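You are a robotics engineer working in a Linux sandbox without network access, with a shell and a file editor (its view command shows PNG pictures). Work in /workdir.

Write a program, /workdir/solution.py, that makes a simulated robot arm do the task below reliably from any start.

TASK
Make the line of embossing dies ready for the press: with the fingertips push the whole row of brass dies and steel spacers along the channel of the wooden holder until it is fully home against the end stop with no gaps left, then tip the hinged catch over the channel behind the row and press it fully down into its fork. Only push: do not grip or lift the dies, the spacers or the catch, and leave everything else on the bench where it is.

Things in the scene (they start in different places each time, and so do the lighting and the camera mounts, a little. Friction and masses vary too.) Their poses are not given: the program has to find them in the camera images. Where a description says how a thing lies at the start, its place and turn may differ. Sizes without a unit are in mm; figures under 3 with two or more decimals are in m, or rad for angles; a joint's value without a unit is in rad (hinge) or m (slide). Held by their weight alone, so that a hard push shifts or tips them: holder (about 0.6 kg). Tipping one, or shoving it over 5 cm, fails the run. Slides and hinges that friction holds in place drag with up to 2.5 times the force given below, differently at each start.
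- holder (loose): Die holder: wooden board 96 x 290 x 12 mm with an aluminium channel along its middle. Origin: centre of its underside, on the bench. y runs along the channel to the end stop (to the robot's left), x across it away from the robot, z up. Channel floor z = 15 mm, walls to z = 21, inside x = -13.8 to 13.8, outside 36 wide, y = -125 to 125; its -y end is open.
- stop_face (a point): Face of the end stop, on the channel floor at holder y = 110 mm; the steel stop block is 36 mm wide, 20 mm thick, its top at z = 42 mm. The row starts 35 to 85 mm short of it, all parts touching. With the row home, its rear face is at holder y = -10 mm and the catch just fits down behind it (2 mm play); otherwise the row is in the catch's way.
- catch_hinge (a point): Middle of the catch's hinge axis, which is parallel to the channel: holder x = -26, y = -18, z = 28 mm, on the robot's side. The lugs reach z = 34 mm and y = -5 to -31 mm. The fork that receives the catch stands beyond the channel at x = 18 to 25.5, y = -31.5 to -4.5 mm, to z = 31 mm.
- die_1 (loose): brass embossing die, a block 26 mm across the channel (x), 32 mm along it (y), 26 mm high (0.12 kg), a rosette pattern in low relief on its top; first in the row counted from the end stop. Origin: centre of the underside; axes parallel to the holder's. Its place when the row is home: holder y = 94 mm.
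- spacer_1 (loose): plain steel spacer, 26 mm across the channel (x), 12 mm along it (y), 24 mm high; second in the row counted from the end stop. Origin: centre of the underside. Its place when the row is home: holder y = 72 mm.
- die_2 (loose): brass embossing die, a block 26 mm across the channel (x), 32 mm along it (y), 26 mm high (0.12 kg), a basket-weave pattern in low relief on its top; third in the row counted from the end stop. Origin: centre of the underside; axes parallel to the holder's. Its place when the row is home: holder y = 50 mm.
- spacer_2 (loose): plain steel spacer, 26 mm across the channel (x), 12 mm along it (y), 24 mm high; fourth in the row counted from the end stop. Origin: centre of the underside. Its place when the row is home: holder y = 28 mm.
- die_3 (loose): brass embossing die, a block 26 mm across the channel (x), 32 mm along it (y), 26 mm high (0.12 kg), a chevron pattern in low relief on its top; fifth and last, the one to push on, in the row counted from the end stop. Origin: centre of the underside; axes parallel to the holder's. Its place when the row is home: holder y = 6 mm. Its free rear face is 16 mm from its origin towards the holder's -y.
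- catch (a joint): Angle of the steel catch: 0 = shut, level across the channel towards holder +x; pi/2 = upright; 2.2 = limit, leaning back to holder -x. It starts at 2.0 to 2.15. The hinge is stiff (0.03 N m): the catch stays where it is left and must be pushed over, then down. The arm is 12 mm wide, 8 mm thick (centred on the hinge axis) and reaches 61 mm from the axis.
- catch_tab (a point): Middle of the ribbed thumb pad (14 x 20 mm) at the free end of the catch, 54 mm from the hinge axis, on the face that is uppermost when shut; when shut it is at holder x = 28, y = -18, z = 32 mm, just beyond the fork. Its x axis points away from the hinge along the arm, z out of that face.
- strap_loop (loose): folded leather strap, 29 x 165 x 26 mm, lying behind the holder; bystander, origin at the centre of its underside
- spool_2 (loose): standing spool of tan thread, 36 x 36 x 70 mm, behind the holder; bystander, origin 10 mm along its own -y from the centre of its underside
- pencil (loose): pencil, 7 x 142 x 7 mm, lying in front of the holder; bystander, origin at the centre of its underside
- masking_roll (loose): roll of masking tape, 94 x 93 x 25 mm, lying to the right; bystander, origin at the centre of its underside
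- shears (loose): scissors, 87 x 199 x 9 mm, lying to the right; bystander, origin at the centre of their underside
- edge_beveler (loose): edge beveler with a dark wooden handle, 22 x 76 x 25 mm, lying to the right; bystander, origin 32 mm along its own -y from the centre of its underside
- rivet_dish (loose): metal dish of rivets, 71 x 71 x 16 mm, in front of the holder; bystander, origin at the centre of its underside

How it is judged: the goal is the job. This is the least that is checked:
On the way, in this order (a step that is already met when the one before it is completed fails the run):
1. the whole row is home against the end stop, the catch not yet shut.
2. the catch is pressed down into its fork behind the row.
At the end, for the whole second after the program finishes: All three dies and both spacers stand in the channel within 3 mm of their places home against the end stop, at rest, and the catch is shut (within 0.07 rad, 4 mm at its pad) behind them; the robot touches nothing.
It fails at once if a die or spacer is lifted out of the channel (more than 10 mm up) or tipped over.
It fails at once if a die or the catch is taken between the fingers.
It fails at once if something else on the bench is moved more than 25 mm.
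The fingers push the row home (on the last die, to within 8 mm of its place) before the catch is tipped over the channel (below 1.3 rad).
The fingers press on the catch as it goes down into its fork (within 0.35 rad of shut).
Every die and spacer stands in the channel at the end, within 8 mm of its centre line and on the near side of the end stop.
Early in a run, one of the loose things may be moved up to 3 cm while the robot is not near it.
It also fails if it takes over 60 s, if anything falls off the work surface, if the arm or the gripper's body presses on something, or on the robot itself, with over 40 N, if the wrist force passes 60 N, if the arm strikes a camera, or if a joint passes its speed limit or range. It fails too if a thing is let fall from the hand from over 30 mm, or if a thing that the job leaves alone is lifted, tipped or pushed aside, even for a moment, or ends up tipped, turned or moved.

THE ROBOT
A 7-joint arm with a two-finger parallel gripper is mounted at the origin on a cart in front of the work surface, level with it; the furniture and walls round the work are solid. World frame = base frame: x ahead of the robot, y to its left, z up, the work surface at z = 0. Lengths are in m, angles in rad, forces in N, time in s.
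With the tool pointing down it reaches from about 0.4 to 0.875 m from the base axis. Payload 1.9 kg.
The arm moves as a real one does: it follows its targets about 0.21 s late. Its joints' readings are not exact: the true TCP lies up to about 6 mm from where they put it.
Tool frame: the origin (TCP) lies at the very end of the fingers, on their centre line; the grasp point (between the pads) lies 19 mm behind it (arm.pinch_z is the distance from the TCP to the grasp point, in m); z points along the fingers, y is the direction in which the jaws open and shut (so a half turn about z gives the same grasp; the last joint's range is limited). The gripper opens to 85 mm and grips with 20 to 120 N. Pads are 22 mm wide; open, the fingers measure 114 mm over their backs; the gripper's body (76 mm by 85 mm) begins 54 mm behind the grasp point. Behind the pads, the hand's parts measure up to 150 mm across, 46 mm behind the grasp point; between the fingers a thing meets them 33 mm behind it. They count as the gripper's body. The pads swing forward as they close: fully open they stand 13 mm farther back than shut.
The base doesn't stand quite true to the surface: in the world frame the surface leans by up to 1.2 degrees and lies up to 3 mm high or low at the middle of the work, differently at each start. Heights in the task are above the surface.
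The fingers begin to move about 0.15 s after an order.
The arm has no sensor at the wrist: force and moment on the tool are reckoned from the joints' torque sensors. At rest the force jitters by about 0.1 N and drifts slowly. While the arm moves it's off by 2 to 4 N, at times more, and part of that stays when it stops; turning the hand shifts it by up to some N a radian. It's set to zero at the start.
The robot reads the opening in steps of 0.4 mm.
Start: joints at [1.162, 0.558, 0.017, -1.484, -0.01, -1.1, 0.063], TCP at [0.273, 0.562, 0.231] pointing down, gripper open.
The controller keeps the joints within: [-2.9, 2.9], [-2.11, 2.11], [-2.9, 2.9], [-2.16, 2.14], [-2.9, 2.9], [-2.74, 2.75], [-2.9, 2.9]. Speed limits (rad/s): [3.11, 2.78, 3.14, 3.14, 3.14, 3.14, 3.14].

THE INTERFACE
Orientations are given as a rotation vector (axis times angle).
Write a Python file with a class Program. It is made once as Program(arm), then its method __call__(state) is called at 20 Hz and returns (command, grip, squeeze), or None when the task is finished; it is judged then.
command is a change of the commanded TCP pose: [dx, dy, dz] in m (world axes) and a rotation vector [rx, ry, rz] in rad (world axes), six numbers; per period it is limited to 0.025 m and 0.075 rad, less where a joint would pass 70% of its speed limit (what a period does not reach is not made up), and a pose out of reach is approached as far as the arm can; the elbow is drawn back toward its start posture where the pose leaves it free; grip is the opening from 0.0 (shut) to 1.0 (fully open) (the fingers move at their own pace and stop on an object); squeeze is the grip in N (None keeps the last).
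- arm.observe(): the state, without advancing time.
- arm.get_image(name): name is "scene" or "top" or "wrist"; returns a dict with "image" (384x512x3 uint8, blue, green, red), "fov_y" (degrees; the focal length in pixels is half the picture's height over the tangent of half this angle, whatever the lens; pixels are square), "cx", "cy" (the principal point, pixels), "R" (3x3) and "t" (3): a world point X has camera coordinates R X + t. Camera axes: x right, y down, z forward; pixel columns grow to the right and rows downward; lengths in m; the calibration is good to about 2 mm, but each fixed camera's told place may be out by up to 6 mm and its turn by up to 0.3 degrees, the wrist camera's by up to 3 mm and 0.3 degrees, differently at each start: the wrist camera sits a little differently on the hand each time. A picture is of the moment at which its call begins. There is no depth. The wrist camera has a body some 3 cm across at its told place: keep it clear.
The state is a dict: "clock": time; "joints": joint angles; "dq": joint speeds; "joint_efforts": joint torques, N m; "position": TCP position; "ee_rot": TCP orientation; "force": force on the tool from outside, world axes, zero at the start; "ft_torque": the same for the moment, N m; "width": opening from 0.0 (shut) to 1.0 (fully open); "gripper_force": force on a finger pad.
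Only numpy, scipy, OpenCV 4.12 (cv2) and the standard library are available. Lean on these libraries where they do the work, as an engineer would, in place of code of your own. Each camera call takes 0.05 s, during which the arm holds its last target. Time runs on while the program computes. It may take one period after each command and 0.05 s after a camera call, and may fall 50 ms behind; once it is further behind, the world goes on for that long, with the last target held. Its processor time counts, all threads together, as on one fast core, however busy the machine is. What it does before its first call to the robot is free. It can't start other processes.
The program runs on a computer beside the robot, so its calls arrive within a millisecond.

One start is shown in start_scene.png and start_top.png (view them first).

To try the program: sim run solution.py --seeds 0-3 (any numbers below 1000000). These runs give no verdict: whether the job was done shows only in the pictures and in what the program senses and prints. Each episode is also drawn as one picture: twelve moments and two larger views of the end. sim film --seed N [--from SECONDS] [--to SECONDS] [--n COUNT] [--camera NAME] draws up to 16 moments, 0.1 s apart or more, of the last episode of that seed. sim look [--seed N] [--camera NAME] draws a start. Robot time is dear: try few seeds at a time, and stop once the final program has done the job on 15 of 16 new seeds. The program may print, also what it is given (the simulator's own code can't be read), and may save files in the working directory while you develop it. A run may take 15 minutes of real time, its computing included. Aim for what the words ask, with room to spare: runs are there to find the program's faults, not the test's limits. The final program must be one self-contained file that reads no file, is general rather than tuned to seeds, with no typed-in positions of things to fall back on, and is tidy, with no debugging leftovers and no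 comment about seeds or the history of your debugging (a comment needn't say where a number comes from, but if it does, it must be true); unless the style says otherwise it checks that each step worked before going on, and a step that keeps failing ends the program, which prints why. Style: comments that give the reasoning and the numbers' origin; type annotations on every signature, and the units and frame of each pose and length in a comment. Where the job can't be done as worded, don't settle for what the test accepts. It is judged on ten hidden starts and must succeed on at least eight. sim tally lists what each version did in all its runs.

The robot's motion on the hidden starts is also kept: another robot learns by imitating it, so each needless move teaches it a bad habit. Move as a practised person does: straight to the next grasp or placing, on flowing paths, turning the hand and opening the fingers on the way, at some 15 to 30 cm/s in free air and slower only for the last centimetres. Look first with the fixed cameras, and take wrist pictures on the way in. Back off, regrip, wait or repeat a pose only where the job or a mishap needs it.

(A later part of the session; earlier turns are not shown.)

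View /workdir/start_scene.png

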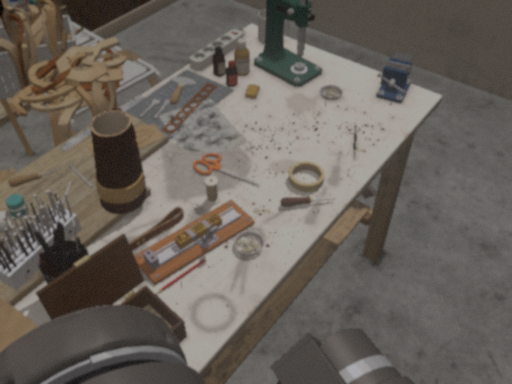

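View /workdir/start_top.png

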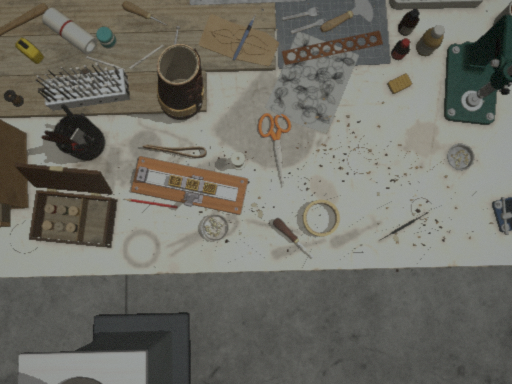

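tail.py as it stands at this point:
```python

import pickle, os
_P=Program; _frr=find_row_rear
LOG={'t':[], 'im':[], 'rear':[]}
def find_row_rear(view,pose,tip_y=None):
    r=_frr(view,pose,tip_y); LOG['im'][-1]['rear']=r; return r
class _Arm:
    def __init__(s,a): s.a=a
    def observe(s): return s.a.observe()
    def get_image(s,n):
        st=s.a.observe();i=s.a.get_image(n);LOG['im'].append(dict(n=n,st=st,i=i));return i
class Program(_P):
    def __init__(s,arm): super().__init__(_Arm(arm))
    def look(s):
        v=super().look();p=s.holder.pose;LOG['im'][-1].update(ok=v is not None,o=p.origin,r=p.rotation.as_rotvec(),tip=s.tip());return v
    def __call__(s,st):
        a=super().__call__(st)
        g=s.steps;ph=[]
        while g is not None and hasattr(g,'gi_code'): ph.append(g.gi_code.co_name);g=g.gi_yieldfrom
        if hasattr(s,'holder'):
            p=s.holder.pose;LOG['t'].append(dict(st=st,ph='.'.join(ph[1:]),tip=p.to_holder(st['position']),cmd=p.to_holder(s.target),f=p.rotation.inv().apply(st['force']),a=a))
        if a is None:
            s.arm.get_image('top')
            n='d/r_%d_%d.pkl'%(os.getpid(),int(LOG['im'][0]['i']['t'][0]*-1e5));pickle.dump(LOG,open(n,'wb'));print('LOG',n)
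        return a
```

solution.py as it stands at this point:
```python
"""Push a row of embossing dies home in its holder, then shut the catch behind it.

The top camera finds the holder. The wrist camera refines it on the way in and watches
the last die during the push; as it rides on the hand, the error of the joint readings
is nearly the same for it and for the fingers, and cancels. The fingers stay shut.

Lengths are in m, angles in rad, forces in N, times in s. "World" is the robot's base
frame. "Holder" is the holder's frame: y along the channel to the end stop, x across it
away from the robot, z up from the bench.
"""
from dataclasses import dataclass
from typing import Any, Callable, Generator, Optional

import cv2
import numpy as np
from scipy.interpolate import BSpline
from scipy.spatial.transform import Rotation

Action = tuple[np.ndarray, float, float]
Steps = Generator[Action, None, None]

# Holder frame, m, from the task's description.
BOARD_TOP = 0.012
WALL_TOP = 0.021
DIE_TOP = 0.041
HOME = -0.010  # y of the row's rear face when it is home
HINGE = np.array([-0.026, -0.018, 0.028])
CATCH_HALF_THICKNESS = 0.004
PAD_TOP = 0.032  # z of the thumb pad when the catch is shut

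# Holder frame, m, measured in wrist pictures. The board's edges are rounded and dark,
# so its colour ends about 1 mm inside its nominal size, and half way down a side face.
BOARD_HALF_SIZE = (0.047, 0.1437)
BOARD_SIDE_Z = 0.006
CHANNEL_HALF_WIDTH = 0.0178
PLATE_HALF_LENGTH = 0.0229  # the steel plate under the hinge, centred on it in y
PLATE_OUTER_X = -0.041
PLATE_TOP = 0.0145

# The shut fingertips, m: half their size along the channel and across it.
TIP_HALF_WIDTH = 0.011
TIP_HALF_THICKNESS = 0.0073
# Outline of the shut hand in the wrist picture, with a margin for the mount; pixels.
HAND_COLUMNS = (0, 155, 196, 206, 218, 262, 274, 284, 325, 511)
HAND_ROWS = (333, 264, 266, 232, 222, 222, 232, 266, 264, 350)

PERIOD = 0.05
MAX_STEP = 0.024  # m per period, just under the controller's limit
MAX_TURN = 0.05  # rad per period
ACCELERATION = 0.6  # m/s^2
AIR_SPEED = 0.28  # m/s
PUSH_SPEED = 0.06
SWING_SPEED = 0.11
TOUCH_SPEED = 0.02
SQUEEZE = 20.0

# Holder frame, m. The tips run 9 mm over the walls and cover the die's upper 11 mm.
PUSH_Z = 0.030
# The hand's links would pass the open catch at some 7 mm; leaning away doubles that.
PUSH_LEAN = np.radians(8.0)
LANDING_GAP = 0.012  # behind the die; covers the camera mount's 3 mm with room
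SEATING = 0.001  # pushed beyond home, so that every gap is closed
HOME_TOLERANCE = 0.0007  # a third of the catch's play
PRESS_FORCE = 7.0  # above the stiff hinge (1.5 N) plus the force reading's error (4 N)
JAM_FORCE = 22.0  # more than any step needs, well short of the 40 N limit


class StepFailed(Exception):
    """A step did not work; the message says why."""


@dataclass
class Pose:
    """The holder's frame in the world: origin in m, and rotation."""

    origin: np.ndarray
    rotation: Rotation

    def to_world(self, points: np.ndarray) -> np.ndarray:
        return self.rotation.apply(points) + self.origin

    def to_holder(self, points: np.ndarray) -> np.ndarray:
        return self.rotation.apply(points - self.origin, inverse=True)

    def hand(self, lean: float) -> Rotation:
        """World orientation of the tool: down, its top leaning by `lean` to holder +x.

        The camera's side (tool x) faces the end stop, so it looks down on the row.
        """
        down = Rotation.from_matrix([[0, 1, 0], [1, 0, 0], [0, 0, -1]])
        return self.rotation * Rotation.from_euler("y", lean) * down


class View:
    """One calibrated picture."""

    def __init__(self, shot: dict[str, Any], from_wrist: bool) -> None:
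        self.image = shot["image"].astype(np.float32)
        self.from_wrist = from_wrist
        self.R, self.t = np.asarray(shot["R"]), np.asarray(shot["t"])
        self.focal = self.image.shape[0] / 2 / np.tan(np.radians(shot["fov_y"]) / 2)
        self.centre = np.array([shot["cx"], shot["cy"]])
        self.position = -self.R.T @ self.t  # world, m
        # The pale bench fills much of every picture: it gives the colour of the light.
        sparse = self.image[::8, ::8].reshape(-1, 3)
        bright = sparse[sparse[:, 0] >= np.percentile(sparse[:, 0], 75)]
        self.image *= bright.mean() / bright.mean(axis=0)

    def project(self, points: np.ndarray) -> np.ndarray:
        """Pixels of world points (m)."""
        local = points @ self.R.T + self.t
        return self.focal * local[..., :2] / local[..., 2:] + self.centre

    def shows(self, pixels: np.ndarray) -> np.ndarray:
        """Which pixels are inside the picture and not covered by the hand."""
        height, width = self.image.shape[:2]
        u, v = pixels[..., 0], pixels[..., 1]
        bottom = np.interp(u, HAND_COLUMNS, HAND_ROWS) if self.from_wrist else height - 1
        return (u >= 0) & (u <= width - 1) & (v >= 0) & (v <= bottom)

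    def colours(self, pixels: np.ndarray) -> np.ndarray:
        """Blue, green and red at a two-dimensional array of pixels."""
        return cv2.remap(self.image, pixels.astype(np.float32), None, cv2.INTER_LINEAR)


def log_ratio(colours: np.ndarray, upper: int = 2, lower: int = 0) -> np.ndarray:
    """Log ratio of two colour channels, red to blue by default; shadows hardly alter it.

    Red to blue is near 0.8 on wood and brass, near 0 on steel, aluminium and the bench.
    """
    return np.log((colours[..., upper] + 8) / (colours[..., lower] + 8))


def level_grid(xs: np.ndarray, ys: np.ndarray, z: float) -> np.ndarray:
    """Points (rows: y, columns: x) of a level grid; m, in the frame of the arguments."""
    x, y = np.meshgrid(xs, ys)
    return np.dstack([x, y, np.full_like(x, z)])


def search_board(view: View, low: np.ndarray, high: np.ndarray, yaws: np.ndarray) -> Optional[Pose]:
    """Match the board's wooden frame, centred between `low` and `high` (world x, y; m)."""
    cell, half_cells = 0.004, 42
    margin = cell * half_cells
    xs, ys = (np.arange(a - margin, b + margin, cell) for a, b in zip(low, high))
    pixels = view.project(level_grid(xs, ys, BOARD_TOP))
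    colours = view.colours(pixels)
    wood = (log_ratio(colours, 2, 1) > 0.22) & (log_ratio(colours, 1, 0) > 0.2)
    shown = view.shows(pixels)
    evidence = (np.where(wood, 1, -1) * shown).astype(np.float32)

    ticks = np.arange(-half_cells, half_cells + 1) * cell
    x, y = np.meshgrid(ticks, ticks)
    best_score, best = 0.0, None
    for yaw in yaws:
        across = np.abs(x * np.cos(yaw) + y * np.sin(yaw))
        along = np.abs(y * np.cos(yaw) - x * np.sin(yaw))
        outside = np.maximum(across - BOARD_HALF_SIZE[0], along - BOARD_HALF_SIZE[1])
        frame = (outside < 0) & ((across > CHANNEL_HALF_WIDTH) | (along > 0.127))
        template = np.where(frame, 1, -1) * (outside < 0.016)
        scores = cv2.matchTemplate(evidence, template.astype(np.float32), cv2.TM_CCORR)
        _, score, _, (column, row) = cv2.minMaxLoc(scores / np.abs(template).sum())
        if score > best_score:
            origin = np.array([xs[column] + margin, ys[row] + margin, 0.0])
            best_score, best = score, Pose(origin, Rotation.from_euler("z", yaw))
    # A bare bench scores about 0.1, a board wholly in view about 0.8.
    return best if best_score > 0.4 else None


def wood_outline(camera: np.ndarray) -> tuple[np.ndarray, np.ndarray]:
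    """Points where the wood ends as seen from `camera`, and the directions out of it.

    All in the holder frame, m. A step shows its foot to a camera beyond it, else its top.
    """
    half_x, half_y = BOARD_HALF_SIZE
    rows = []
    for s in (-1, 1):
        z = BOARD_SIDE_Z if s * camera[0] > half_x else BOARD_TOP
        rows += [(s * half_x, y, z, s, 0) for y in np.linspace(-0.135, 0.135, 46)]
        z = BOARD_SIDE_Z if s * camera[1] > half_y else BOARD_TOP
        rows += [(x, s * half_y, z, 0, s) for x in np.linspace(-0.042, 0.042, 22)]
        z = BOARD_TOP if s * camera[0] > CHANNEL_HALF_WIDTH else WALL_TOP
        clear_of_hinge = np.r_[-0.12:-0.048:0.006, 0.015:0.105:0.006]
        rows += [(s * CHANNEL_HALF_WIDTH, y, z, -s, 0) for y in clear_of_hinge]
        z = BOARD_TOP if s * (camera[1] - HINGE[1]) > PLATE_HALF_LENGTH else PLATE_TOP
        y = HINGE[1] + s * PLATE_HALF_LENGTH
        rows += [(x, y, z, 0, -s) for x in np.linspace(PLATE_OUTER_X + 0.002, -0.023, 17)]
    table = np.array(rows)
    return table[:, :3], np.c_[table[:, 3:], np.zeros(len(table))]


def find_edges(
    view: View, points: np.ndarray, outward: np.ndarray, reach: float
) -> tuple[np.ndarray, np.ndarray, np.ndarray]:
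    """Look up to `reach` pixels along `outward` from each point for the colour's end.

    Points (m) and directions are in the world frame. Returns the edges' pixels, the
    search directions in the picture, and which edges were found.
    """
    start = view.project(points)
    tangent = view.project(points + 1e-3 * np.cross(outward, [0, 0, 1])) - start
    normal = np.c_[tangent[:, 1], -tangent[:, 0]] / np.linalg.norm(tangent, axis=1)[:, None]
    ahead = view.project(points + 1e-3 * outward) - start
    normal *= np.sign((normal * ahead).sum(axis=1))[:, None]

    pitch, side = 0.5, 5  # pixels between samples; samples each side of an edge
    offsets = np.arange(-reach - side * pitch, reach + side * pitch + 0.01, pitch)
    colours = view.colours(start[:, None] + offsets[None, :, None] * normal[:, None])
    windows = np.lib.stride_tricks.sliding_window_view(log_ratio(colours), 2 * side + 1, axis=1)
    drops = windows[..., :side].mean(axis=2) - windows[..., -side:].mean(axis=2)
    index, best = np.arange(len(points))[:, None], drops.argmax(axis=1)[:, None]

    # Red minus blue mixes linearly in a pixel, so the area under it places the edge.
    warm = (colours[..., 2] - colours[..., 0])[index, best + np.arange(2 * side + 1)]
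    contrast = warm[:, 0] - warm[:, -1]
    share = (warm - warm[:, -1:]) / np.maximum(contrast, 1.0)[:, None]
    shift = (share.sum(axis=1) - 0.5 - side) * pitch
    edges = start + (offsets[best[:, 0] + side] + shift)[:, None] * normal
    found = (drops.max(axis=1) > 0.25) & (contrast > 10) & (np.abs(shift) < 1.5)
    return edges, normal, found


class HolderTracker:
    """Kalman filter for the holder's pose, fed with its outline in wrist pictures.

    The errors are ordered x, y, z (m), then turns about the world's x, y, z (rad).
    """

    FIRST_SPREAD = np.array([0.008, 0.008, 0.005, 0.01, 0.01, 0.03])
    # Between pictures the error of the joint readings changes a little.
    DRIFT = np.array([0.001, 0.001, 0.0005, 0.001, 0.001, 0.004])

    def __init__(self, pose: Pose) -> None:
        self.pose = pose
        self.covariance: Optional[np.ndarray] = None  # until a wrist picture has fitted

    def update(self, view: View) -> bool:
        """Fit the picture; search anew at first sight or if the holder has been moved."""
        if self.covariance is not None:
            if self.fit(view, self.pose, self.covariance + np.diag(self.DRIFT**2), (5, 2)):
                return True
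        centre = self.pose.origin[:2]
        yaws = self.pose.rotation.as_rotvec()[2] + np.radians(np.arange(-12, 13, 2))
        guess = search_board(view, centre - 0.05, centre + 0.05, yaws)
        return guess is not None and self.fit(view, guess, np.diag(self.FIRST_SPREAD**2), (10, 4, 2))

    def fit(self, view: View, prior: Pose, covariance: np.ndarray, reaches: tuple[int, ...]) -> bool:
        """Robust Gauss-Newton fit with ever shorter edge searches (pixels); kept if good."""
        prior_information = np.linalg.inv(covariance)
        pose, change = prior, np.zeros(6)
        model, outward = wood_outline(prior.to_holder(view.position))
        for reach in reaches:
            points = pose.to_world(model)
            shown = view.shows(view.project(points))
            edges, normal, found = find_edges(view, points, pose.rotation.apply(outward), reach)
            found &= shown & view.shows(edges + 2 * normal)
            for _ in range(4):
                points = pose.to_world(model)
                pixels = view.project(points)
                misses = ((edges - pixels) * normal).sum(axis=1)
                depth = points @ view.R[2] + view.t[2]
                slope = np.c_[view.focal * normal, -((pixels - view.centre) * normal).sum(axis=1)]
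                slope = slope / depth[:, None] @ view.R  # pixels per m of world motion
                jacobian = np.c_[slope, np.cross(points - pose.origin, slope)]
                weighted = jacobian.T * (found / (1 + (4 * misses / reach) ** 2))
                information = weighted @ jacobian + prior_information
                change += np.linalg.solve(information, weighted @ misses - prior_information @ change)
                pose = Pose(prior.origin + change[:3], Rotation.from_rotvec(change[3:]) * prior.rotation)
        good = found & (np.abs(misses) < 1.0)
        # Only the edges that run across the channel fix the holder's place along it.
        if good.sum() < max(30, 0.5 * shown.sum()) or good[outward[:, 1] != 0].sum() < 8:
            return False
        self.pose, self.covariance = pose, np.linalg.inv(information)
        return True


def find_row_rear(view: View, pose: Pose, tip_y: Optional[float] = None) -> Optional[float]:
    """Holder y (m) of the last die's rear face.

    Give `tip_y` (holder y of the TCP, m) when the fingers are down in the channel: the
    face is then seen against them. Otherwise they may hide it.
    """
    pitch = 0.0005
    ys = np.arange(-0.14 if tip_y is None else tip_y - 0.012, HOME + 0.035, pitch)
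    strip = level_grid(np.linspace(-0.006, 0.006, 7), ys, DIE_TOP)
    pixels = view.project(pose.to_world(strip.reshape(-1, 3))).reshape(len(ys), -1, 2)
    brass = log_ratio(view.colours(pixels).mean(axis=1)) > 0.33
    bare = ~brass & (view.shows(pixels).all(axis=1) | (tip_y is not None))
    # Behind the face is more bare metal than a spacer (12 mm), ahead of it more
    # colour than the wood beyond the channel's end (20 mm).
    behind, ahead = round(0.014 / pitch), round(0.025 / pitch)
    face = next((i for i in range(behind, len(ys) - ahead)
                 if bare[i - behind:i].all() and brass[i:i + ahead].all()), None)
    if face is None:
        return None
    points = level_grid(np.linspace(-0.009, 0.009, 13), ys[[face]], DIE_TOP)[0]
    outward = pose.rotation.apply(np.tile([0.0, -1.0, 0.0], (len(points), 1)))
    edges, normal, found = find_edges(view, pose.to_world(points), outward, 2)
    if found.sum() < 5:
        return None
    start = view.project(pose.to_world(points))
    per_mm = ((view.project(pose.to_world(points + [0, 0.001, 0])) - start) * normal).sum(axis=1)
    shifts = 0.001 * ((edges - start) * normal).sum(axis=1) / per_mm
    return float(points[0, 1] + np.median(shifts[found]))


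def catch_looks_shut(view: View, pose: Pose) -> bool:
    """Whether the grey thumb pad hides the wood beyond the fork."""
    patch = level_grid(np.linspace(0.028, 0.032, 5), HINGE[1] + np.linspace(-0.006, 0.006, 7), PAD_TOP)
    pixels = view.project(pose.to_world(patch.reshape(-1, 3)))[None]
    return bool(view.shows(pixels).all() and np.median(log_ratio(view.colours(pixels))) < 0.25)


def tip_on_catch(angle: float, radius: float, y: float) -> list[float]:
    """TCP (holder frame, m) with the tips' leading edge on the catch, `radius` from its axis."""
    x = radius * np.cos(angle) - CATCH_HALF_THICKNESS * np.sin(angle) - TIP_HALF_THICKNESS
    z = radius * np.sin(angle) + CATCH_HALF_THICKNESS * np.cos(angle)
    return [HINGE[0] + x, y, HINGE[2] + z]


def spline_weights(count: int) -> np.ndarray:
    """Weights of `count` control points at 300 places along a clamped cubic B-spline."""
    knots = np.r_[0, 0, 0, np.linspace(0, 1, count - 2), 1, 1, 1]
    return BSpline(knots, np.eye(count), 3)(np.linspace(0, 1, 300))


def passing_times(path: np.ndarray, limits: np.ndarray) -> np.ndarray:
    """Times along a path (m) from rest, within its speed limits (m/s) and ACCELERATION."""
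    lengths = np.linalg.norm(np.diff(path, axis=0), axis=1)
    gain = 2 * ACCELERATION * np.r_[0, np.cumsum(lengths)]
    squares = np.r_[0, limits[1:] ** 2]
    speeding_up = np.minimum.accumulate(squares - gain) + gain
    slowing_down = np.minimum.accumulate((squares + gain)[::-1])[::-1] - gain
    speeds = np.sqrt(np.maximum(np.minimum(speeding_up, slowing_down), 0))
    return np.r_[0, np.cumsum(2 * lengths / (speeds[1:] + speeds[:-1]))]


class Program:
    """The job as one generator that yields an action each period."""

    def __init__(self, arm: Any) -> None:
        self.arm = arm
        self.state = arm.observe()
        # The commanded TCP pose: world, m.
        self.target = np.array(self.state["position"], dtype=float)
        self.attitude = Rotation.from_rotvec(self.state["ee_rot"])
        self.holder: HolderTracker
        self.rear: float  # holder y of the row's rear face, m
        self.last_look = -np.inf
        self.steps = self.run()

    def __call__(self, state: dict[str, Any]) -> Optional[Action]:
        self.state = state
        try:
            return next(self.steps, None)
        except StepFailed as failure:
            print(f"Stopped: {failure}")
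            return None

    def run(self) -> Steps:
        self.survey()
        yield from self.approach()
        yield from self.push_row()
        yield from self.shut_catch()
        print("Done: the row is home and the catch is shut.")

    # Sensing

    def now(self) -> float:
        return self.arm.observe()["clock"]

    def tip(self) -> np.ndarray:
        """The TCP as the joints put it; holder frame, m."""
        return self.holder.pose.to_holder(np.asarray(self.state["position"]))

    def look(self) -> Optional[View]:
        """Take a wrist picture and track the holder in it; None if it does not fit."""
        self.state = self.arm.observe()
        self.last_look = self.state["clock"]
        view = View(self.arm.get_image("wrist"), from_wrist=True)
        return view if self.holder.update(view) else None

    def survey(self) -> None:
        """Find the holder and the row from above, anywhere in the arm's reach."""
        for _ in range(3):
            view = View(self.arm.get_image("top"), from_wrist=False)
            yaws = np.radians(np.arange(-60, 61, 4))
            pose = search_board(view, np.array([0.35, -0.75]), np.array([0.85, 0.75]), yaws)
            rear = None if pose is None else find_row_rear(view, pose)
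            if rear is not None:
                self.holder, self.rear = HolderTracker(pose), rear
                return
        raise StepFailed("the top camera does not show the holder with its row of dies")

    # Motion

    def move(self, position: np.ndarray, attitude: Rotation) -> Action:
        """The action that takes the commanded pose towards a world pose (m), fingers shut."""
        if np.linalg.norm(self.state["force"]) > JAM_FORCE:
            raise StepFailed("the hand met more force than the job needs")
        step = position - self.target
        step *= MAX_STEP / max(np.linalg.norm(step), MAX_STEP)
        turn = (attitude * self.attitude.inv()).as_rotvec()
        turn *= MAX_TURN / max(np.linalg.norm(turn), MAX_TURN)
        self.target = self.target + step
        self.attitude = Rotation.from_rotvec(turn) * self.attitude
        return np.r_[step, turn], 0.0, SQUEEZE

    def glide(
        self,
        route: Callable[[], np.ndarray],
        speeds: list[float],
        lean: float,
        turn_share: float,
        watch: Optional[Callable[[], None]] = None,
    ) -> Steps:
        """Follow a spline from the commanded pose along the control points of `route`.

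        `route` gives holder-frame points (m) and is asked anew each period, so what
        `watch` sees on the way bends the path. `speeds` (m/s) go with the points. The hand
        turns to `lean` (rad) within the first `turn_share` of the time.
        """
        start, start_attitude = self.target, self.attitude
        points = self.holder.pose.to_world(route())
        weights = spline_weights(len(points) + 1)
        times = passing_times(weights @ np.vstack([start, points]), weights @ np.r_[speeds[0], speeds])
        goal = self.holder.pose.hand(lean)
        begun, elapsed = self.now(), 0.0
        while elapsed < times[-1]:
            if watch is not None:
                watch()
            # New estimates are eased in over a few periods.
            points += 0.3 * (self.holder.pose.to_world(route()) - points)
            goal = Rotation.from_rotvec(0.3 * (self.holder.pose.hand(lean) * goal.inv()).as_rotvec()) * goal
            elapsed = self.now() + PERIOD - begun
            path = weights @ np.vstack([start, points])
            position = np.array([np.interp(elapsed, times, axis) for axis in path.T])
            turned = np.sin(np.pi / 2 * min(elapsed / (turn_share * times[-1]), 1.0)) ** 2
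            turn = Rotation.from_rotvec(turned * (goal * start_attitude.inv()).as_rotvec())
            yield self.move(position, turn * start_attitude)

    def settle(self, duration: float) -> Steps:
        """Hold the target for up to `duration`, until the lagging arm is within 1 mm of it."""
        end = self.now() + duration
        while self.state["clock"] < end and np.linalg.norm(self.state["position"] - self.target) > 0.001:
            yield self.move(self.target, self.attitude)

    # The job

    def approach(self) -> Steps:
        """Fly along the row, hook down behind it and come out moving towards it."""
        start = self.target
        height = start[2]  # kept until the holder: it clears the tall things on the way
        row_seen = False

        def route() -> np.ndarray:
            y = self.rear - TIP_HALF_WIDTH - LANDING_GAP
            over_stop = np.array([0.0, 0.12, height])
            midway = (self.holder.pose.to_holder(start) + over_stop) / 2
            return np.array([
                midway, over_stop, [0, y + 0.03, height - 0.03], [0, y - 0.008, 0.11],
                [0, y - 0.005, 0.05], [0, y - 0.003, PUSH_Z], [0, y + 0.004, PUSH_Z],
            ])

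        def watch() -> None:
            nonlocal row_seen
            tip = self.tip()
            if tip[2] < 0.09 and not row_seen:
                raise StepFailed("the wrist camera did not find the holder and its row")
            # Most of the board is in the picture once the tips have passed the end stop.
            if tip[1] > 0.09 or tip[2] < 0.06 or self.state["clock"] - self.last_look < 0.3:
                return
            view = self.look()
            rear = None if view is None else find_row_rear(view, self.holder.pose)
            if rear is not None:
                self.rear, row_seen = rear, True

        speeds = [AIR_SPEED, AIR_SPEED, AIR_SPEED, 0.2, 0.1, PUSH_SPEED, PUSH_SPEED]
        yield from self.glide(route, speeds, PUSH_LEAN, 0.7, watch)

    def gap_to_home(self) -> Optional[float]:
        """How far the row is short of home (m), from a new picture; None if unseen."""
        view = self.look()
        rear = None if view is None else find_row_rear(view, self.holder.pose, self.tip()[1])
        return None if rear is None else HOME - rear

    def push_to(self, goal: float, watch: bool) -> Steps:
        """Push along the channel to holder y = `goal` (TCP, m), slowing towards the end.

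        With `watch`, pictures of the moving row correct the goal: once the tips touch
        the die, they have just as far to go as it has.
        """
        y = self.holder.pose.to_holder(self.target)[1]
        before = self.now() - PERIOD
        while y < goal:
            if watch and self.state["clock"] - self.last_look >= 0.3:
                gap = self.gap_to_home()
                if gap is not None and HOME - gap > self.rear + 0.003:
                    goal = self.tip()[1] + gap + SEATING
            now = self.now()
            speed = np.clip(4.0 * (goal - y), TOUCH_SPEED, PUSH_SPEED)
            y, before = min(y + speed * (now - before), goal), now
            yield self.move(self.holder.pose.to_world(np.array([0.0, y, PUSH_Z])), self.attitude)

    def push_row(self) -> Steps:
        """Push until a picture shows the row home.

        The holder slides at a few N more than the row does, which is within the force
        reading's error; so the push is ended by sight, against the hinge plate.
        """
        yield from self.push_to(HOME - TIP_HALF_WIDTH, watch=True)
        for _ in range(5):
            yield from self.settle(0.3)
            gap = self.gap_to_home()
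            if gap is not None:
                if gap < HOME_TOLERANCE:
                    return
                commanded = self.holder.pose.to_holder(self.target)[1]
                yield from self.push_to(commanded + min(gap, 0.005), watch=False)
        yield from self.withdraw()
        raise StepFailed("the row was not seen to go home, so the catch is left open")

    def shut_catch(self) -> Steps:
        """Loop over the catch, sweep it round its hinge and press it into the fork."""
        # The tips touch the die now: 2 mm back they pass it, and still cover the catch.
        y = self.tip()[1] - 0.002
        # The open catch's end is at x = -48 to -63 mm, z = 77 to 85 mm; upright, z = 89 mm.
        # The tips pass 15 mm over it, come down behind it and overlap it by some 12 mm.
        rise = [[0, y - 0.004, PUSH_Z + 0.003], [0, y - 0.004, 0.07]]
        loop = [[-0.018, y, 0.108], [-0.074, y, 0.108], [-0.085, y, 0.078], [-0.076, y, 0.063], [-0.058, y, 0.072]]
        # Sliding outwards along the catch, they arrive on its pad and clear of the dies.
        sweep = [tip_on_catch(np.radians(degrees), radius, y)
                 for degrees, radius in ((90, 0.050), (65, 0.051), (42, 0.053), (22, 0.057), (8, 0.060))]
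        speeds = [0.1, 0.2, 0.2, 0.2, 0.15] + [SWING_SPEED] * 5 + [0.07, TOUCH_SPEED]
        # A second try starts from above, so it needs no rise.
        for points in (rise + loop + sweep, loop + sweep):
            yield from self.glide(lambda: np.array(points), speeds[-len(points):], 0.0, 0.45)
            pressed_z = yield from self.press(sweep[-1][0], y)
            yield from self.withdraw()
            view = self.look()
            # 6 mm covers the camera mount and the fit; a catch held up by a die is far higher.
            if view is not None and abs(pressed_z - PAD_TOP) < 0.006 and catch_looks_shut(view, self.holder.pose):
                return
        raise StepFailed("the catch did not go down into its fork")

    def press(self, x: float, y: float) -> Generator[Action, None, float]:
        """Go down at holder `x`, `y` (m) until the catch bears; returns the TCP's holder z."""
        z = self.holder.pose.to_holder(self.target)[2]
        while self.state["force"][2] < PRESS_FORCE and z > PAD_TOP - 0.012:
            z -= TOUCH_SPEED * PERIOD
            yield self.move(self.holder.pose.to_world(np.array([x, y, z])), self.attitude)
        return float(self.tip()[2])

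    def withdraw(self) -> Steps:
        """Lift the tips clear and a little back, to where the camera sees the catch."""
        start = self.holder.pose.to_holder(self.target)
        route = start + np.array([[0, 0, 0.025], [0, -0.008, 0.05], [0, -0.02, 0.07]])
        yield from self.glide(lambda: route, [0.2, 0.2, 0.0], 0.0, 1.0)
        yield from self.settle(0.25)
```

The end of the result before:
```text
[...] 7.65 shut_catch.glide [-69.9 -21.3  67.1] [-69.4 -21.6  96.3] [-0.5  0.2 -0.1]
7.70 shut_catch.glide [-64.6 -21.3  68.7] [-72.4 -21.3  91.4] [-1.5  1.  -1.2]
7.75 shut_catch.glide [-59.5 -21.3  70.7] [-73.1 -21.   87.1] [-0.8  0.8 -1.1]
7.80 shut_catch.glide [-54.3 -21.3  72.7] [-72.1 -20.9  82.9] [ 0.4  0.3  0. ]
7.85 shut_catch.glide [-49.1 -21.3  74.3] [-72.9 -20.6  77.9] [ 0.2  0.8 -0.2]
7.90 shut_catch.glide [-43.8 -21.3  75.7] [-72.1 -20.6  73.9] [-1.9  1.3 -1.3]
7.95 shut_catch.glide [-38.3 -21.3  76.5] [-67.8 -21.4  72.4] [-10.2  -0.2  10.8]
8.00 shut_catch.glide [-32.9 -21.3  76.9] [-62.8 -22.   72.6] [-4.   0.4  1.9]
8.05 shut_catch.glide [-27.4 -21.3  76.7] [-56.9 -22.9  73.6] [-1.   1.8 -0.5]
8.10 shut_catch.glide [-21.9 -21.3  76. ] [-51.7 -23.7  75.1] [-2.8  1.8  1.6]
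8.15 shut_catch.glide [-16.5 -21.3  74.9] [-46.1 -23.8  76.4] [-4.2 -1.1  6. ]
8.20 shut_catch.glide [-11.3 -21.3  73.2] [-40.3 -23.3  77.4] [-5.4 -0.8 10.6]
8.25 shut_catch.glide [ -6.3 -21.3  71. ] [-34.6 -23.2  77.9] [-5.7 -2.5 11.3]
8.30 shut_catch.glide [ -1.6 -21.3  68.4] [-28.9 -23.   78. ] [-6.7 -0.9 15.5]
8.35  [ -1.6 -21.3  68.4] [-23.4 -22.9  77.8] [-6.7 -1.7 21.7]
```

```bash
cd /workdir; sim film --seed 0 --from 7.3 --to 8.8 --n 16 --camera wrist
```

View /workdir/d/W.png

```text
picture: /workdir/pics/part_0_0.png
```

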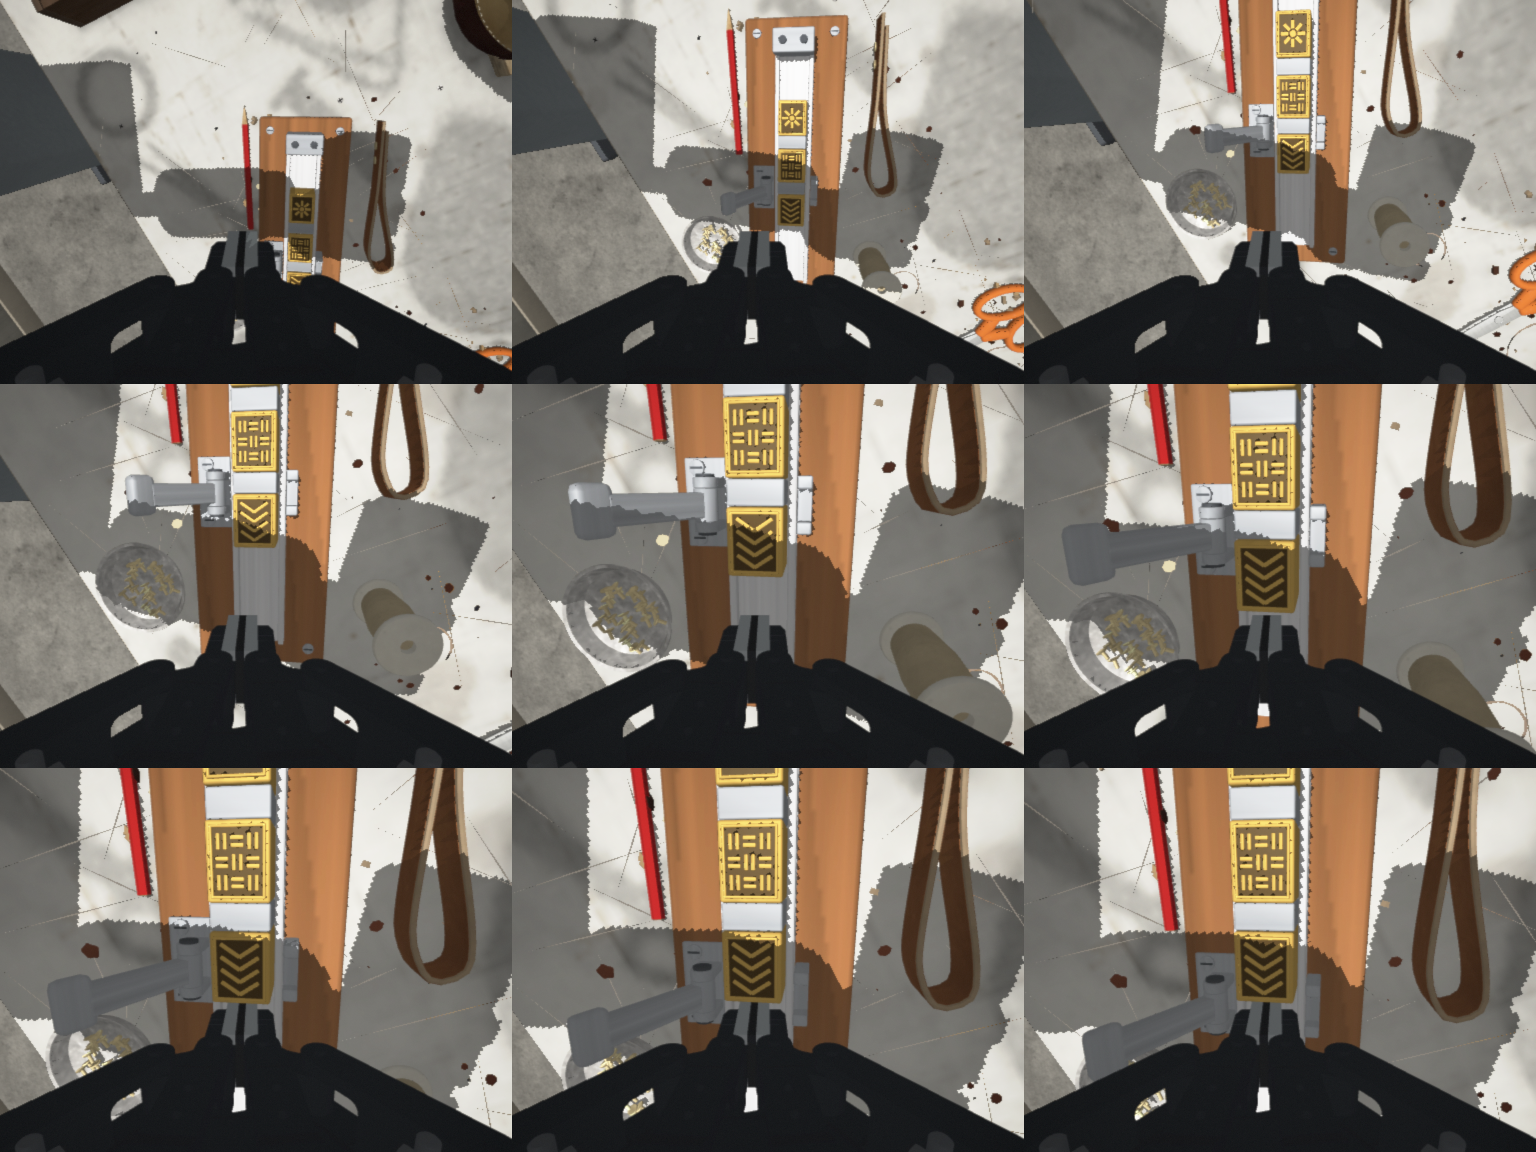

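View /workdir/pics/part_0_0.png

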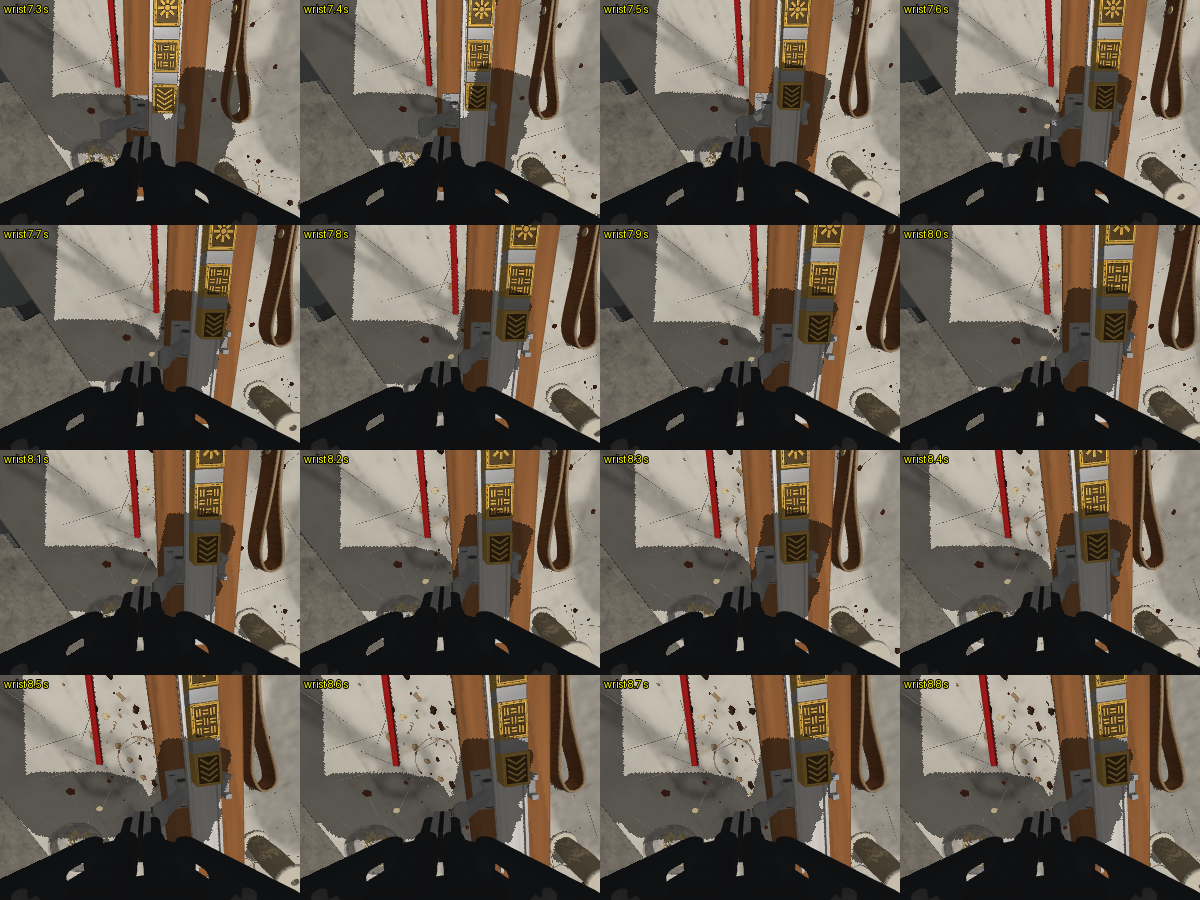

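```bash
cd /workdir; cat > v5.py <<'E'
import pickle,numpy as np,cv2,glob
g=lambda I:((I/255.)**.5*255).astype(np.uint8)
a=pickle.load(open('d/s0.pkl','rb'))[1]['wrist']['image']
b=[i for n,s,i in pickle.load(open('d/p_0.552_-0.297.pkl','rb'))[1] if n=='wrist']
z=lambda I:cv2.resize(g(I),None,fx=5,fy=5,interpolation=cv2.INTER_CUBIC)
cv2.imwrite('d/T.png',np.vstack([np.hstack([z(a[220:370,10:170]),z(a[220:370,320:480])]),np.hstack([z(b[-1]['image'][210:360,160:320]),z(b[2]['image'][210:360,160:320])])]))
E
python v5.py
```

View /workdir/d/T.png

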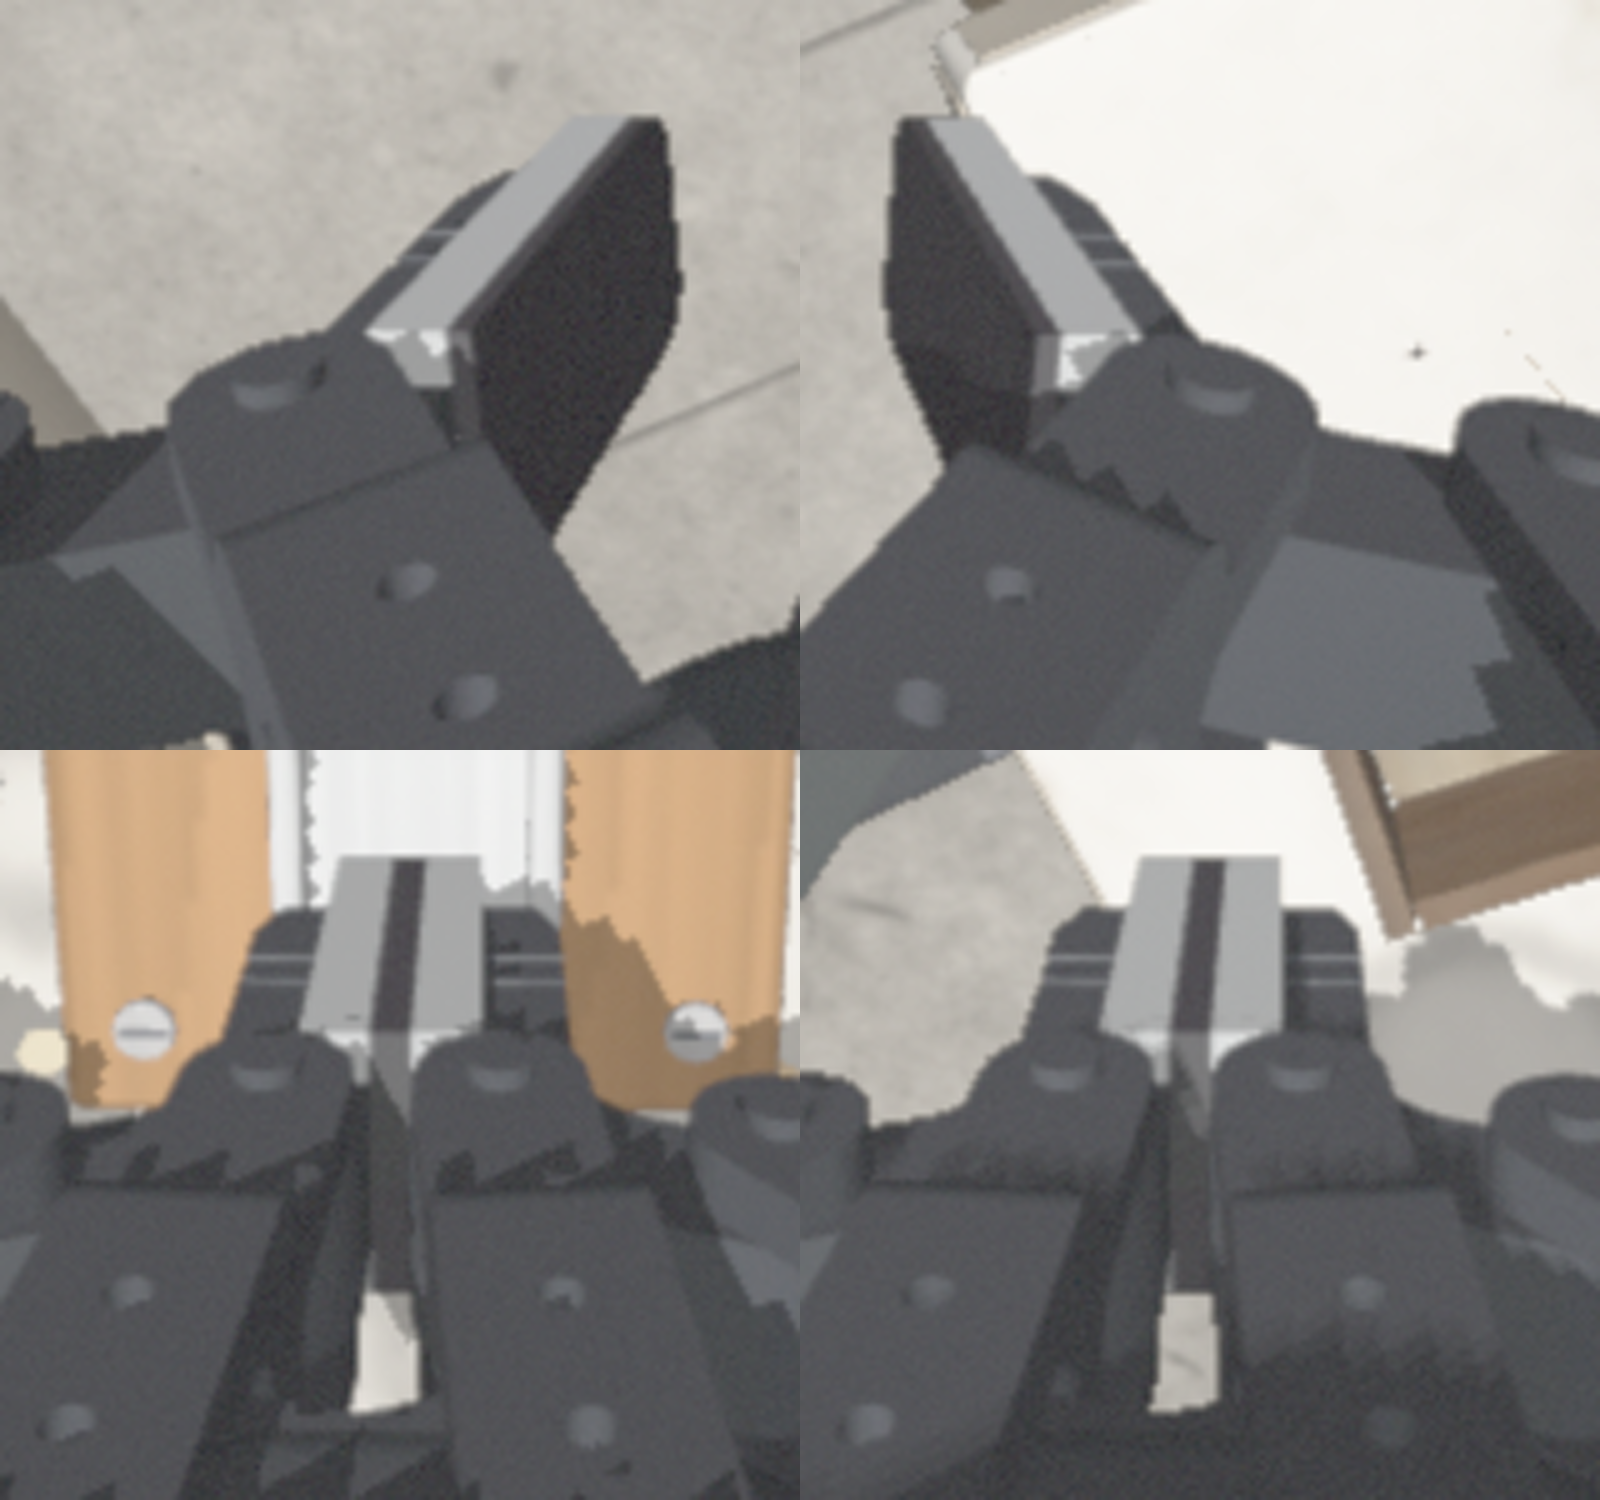

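```bash
cd /workdir; python - <<'E'
s=open('solution.py').read()
def rep(a,b):
    global s
    assert s.count(a)==1,a
    s=s.replace(a,b)
a=s.index("    def shut_catch(");b=s.index("    def press(")
s=s[:a]+'''    def shut_catch(self) -> Steps:
        """Go round behind the catch, sweep it over its hinge and press it into the fork."""
        # The tips touch the die now: 2 mm back they pass it, and still cover the catch.
        y = self.tip()[1] - 0.002
        lead_in = [[0, y - 0.008, PUSH_Z + 0.002], [-0.002, y - 0.026, 0.052], [-0.03, y - 0.034, 0.06]]
        for _ in range(2):
            points, speeds = catch_stroke(lead_in, y)
            yield from self.glide(lambda: points, speeds, 0.0, 0.4)
            pressed_z = yield from self.press(points[-1, 0], y)
            yield from self.withdraw()
            view = self.look()
            # 6 mm covers the camera mount and the fit; a catch held up by a die is far higher.
            if view is not None and abs(pressed_z - PAD_TOP) < 0.006 and catch_looks_shut(view, self.holder.pose):
                return
            lead_in = [[0, y - 0.034, 0.09], [-0.03, y - 0.034, 0.065]]
        raise StepFailed("the catch did not go down into its fork")

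'''+s[b:]
rep('''def spline_weights(''','''def catch_stroke(lead_in: list[list[float]], y: float) -> tuple[np.ndarray, list[float]]:
    """Control points (holder frame, m) and speeds (m/s) from `lead_in` to just above shut.

    The open catch ends at x = -55 to -64 mm, z = 75 to 82 mm. The fingers pass beside it
    and turn in well behind it, as the lagging arm cuts corners. Their flat backs (14.5 mm
    from the TCP) meet it some 18 mm above the tips: lower down, their rounded ends would
    lodge on its end and drag the holder. They rise with it to upright, then slide outwards
    along it, so as to arrive on its pad, clear of the dies, at holder `y`.
    """
    turn_in = [[-0.085, y - 0.034, 0.059], [-0.099, y - 0.012, 0.058], [-0.093, HINGE[1], 0.058],
               [-0.076, HINGE[1], 0.060], [-0.056, HINGE[1], 0.068]]
    arc = ((90, 0.044), (65, 0.046), (42, 0.050), (22, 0.056), (8, 0.060))
    sweep = [tip_on_catch(np.radians(degrees), radius, y) for degrees, radius in arc]
    speeds = [0.2] * len(lead_in) + [0.18, 0.12, 0.09, 0.07] + [SWING_SPEED] * 4 + [0.07, TOUCH_SPEED]
    return np.array(lead_in + turn_in + sweep), speeds


def spline_weights(''')
rep('''def catch_looks_shut(''','''def seam_offset(view: View, position: np.ndarray, attitude: Rotation) -> float:
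    """Tool y (m) at which the picture puts the dark seam between the shut pads.

    `position` (m) and `attitude` are the TCP's in the world. The seam is truly at y = 0,
    so the result is the sideways error of the camera's mount.
    """
    pitch, flank = 0.0002, 14  # the grey pads are sampled 2.8 mm each side of the seam
    ys, zs = np.meshgrid(np.arange(-0.008, 0.008, pitch), np.linspace(-0.028, -0.016, 7))
    points = np.c_[np.full(ys.size, TIP_HALF_WIDTH), ys.ravel(), zs.ravel()]
    pixels = view.project(attitude.apply(points) + position).reshape(*ys.shape, 2)
    shade = cv2.GaussianBlur(view.colours(pixels).mean(axis=(0, 2))[None], (0, 0), 3)[0]
    depth = np.minimum(shade[:-2 * flank], shade[2 * flank:]) - shade[flank:-flank]
    return float(ys[0, flank + depth.argmax()])


def catch_looks_shut(''')
rep('''        view = View(self.arm.get_image("wrist"), from_wrist=True)
''','''        view = View(self.arm.get_image("wrist"), from_wrist=True)
        attitude = Rotation.from_rotvec(self.state["ee_rot"])
        self.seams.append(seam_offset(view, self.state["position"], attitude))
        view.shift(attitude.apply([0.0, -np.median(self.seams), 0.0]))
''')
rep('''        self.last_look = -np.inf
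''','''        self.last_look = -np.inf
        self.seams: list[float] = []  # readings of the wrist camera's sideways error, m
''')
rep('''    def project(self''','''    def shift(self, offset: np.ndarray) -> None:
        """Correct the camera's place by a world offset (m)."""
        self.position = self.position + offset
        self.t = -self.R @ self.position

    def project(self''')
rep("JAM_FORCE = 22.0","JAM_FORCE = 25.0")
open('solution.py','w').write(s)
E
sed -i "s/tip=s.tip());return v/tip=s.tip(),seam=s.seams[-1]);return v/" tail.py
cat > lag.py <<'E'
import pickle,glob,numpy as np,solution as S,cv2
from scipy.optimize import nnls
from scipy.spatial.transform import Rotation as Ro
np.set_printoptions(precision=2,suppress=True,linewidth=150)
for f in sorted(glob.glob('d/p_*')):
    log,ims,h=pickle.load(open(f,'rb'))
    print([round(S.seam_offset(S.View(i,True),s['position'],Ro.from_rotvec(s['ee_rot']))*1e3,1) for n,s,i in ims if n=='wrist'])
L=pickle.load(open(glob.glob('d/r_*')[0],'rb'))['t']
t=np.array([r['st']['clock'] for r in L]);c=np.array([r['cmd'] for r in L]);p=np.array([r['tip'] for r in L])
m=(t>6.4)&(t<7.8)
A=np.stack([np.concatenate([np.interp(t[m]-.05*k,t,c[:,j]) for j in range(3)]) for k in range(16)],1);b=p[m].T.ravel()
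w=nnls(np.vstack([A,np.ones(16),.004*np.diff(np.eye(16),axis=0)]),np.r_[b,1,np.zeros(15)])[0];print(w,np.std(A@w-b)*1e3)
y=-.022
P,sp=S.catch_stroke([[0,y-.008,.032],[-.002,y-.026,.052],[-.03,y-.034,.06]],y)
Wt=S.spline_weights(len(P)+1);path=Wt@np.vstack([[0,-.02,.03],P]);T=S.passing_times(path,Wt@np.r_[sp[0],sp])
tt=np.arange(0,T[-1]+.3,.05);C=lambda t:np.stack([np.interp(t,T,a) for a in path.T],1)
Q=sum(w[k]*C(tt-.05*k) for k in range(16))
for a,b,q in zip(tt,C(tt),Q): print(round(a,2),b*1e3,q*1e3)
E
python lag.py
```

```text
[0.4, 0.4, 0.4, 0.4, 0.4, 0.4, 0.4, 0.4, 0.4, 0.4, 0.4, 0.4, 0.4, 0.4, 0.4, 0.4, 0.4]
[-2.6, -2.6, -2.6, -2.6, -2.6, -2.6, -2.6, -2.6, -2.6, -2.6, -2.6, -2.6, -2.6, -2.6, -2.6, -2.6, -2.6]
[-0.0, -0.0, -0.0, -0.0, -0.0, -0.0, -0.0, -0.0, -0.0, -0.0, -0.0, -0.0, -0.0, -0.0, -0.0, -0.0, -0.0]
[-0.6, -0.6, -0.6, -0.6, -0.6, -0.6, -0.6, -0.6, -0.6, -0.6, -0.6, -0.6, -0.6, -0.6, -0.6, -0.6, -0.6]
[0.   0.1  0.06 0.   0.03 0.25 0.34 0.22 0.   0.   0.   0.   0.   0.   0.   0.  ] 1.3779530458259461
0.0 [  0. -20.  30.] [  0.   -20.04  30.06]
0.05 [ -0.   -20.9   30.21] [  0.   -20.04  30.06]
0.1 [ -0.03 -22.91  30.81] [ -0.   -20.12  30.08]
0.15 [ -0.17 -26.32  32.3 ] [ -0.   -20.37  30.15]
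0.2 [ -0.6  -30.77  35.05] [ -0.02 -20.82  30.33]
0.25 [ -1.62 -35.94  39.26] [ -0.07 -21.49  30.69]
0.3 [ -3.87 -41.58  44.83] [ -0.19 -22.54  31.33]
0.35 [ -8.73 -47.21  50.9 ] [ -0.49 -24.31  32.39]
0.4 [-16.69 -51.3   55.21] [ -1.15 -27.08  34.03]
0.45 [-26.08 -53.58  57.5 ] [ -2.4  -30.7   36.27]
0.5 [-35.81 -54.79  58.6 ] [ -4.29 -34.91  39.25]
0.55 [-45.53 -55.38  59.12] [ -6.96 -39.51  43.13]
0.6 [-55.11 -55.44  59.3 ] [-10.95 -44.25  47.73]
0.65 [-64.46 -54.9   59.28] [-16.9  -48.55  52.24]
0.7 [-73.44 -53.57  59.12] [-24.83 -51.76  55.67]
0.75 [-81.71 -50.99  58.89] [-33.97 -53.61  57.69]
0.8 [-88.6  -46.75  58.63] [-43.45 -54.35  58.68]
0.85 [-93.32 -41.1   58.37] [-52.78 -54.26  59.1 ]
0.9 [-95.68 -34.95  58.17] [-61.7  -53.43  59.23]
0.95 [-95.94 -29.08  58.06] [-70.04 -51.91  59.18]
1.0 [-94.29 -24.09  58.11] [-77.64 -49.62  59.04]
1.05 [-91.07 -20.6   58.34] [-84.18 -46.37  58.85]
1.1 [-87.08 -18.87  58.76] [-89.22 -42.11  58.66]
1.15 [-83.07 -18.21  59.35] [-92.38 -37.14  58.51]
1.2 [-79.16 -18.02  60.11] [-93.62 -31.99  58.44]
1.25 [-75.3  -18.    61.05] [-93.1  -27.2   58.49]
1.3 [-71.39 -18.01  62.22] [-91.06 -23.26  58.69]
1.35 [-67.32 -18.05  63.57] [-87.86 -20.5   59.08]
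1.4 [-63.   -18.19  65.07] [-84.03 -18.97  59.64]
1.45 [-58.37 -18.47  66.64] [-80.01 -18.33  60.38]
1.5 [-53.45 -18.99  68.15] [-75.99 -18.15  61.29]
1.55 [-48.3  -19.74  69.46] [-71.95 -18.17  62.35]
1.6 [-43.   -20.57  70.49] [-67.81 -18.28  63.56]
1.65 [-37.59 -21.28  71.19] [-63.5  -18.47  64.89]
1.7 [-32.12 -21.73  71.51] [-58.97 -18.73  66.27]
1.75 [-26.63 -21.93  71.42] [-54.18 -19.1   67.63]
1.8 [-21.15 -22.    70.9 ] [-49.16 -19.6   68.87]
1.85 [-15.75 -22.    69.91] [-43.95 -20.22  69.87]
1.9 [-10.46 -22.    68.41] [-38.62 -20.86  70.57]
1.95 [ -5.4  -22.    66.45] [-33.22 -21.41  70.91]
2.0 [ -0.65 -22.    64.15] [-27.8  -21.77  70.86]
2.05 [  3.72 -22.    61.67] [-22.4  -21.96  70.4 ]
2.1 [  7.64 -22.    59.1 ] [-17.09 -22.03  69.53]
2.15 [ 11.06 -22.    56.5 ] [-11.9  -22.04  68.24]
2.2 [ 13.98 -22.    53.97] [ -6.92 -22.04  66.54]
2.25 [ 16.44 -22.    51.59] [ -2.2  -22.04  64.49]
2.3 [ 18.48 -22.    49.41] [  2.17 -22.04  62.18]
2.35 [ 20.18 -22.    47.44] [  6.15 -22.04  59.74]
2.4 [ 21.59 -22.    45.71] [  9.7  -22.04  57.26]
2.45 [ 22.78 -22.    44.18] [ 12.79 -22.04  54.81]
2.5 [ 23.76 -22.    42.87] [ 15.42 -22.04  52.45]
2.55 [ 24.57 -22.    41.73] [ 17.64 -22.04  50.25]
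2.6 [ 25.23 -22.    40.78] [ 19.49 -22.04  48.24]
2.65 [ 25.56 -22.    40.31] [ 21.03 -22.04  46.45]
2.7 [ 25.56 -22.    40.31] [ 22.29 -22.04  44.89]
2.75 [ 25.56 -22.    40.31] [ 23.3  -22.04  43.59]
2.8 [ 25.56 -22.    40.31] [ 24.12 -22.04  42.49]
2.85 [ 25.56 -22.    40.31] [ 24.79 -22.04  41.56]
2.9 [ 25.56 -22.    40.31] [ 25.28 -22.04  40.87]
```

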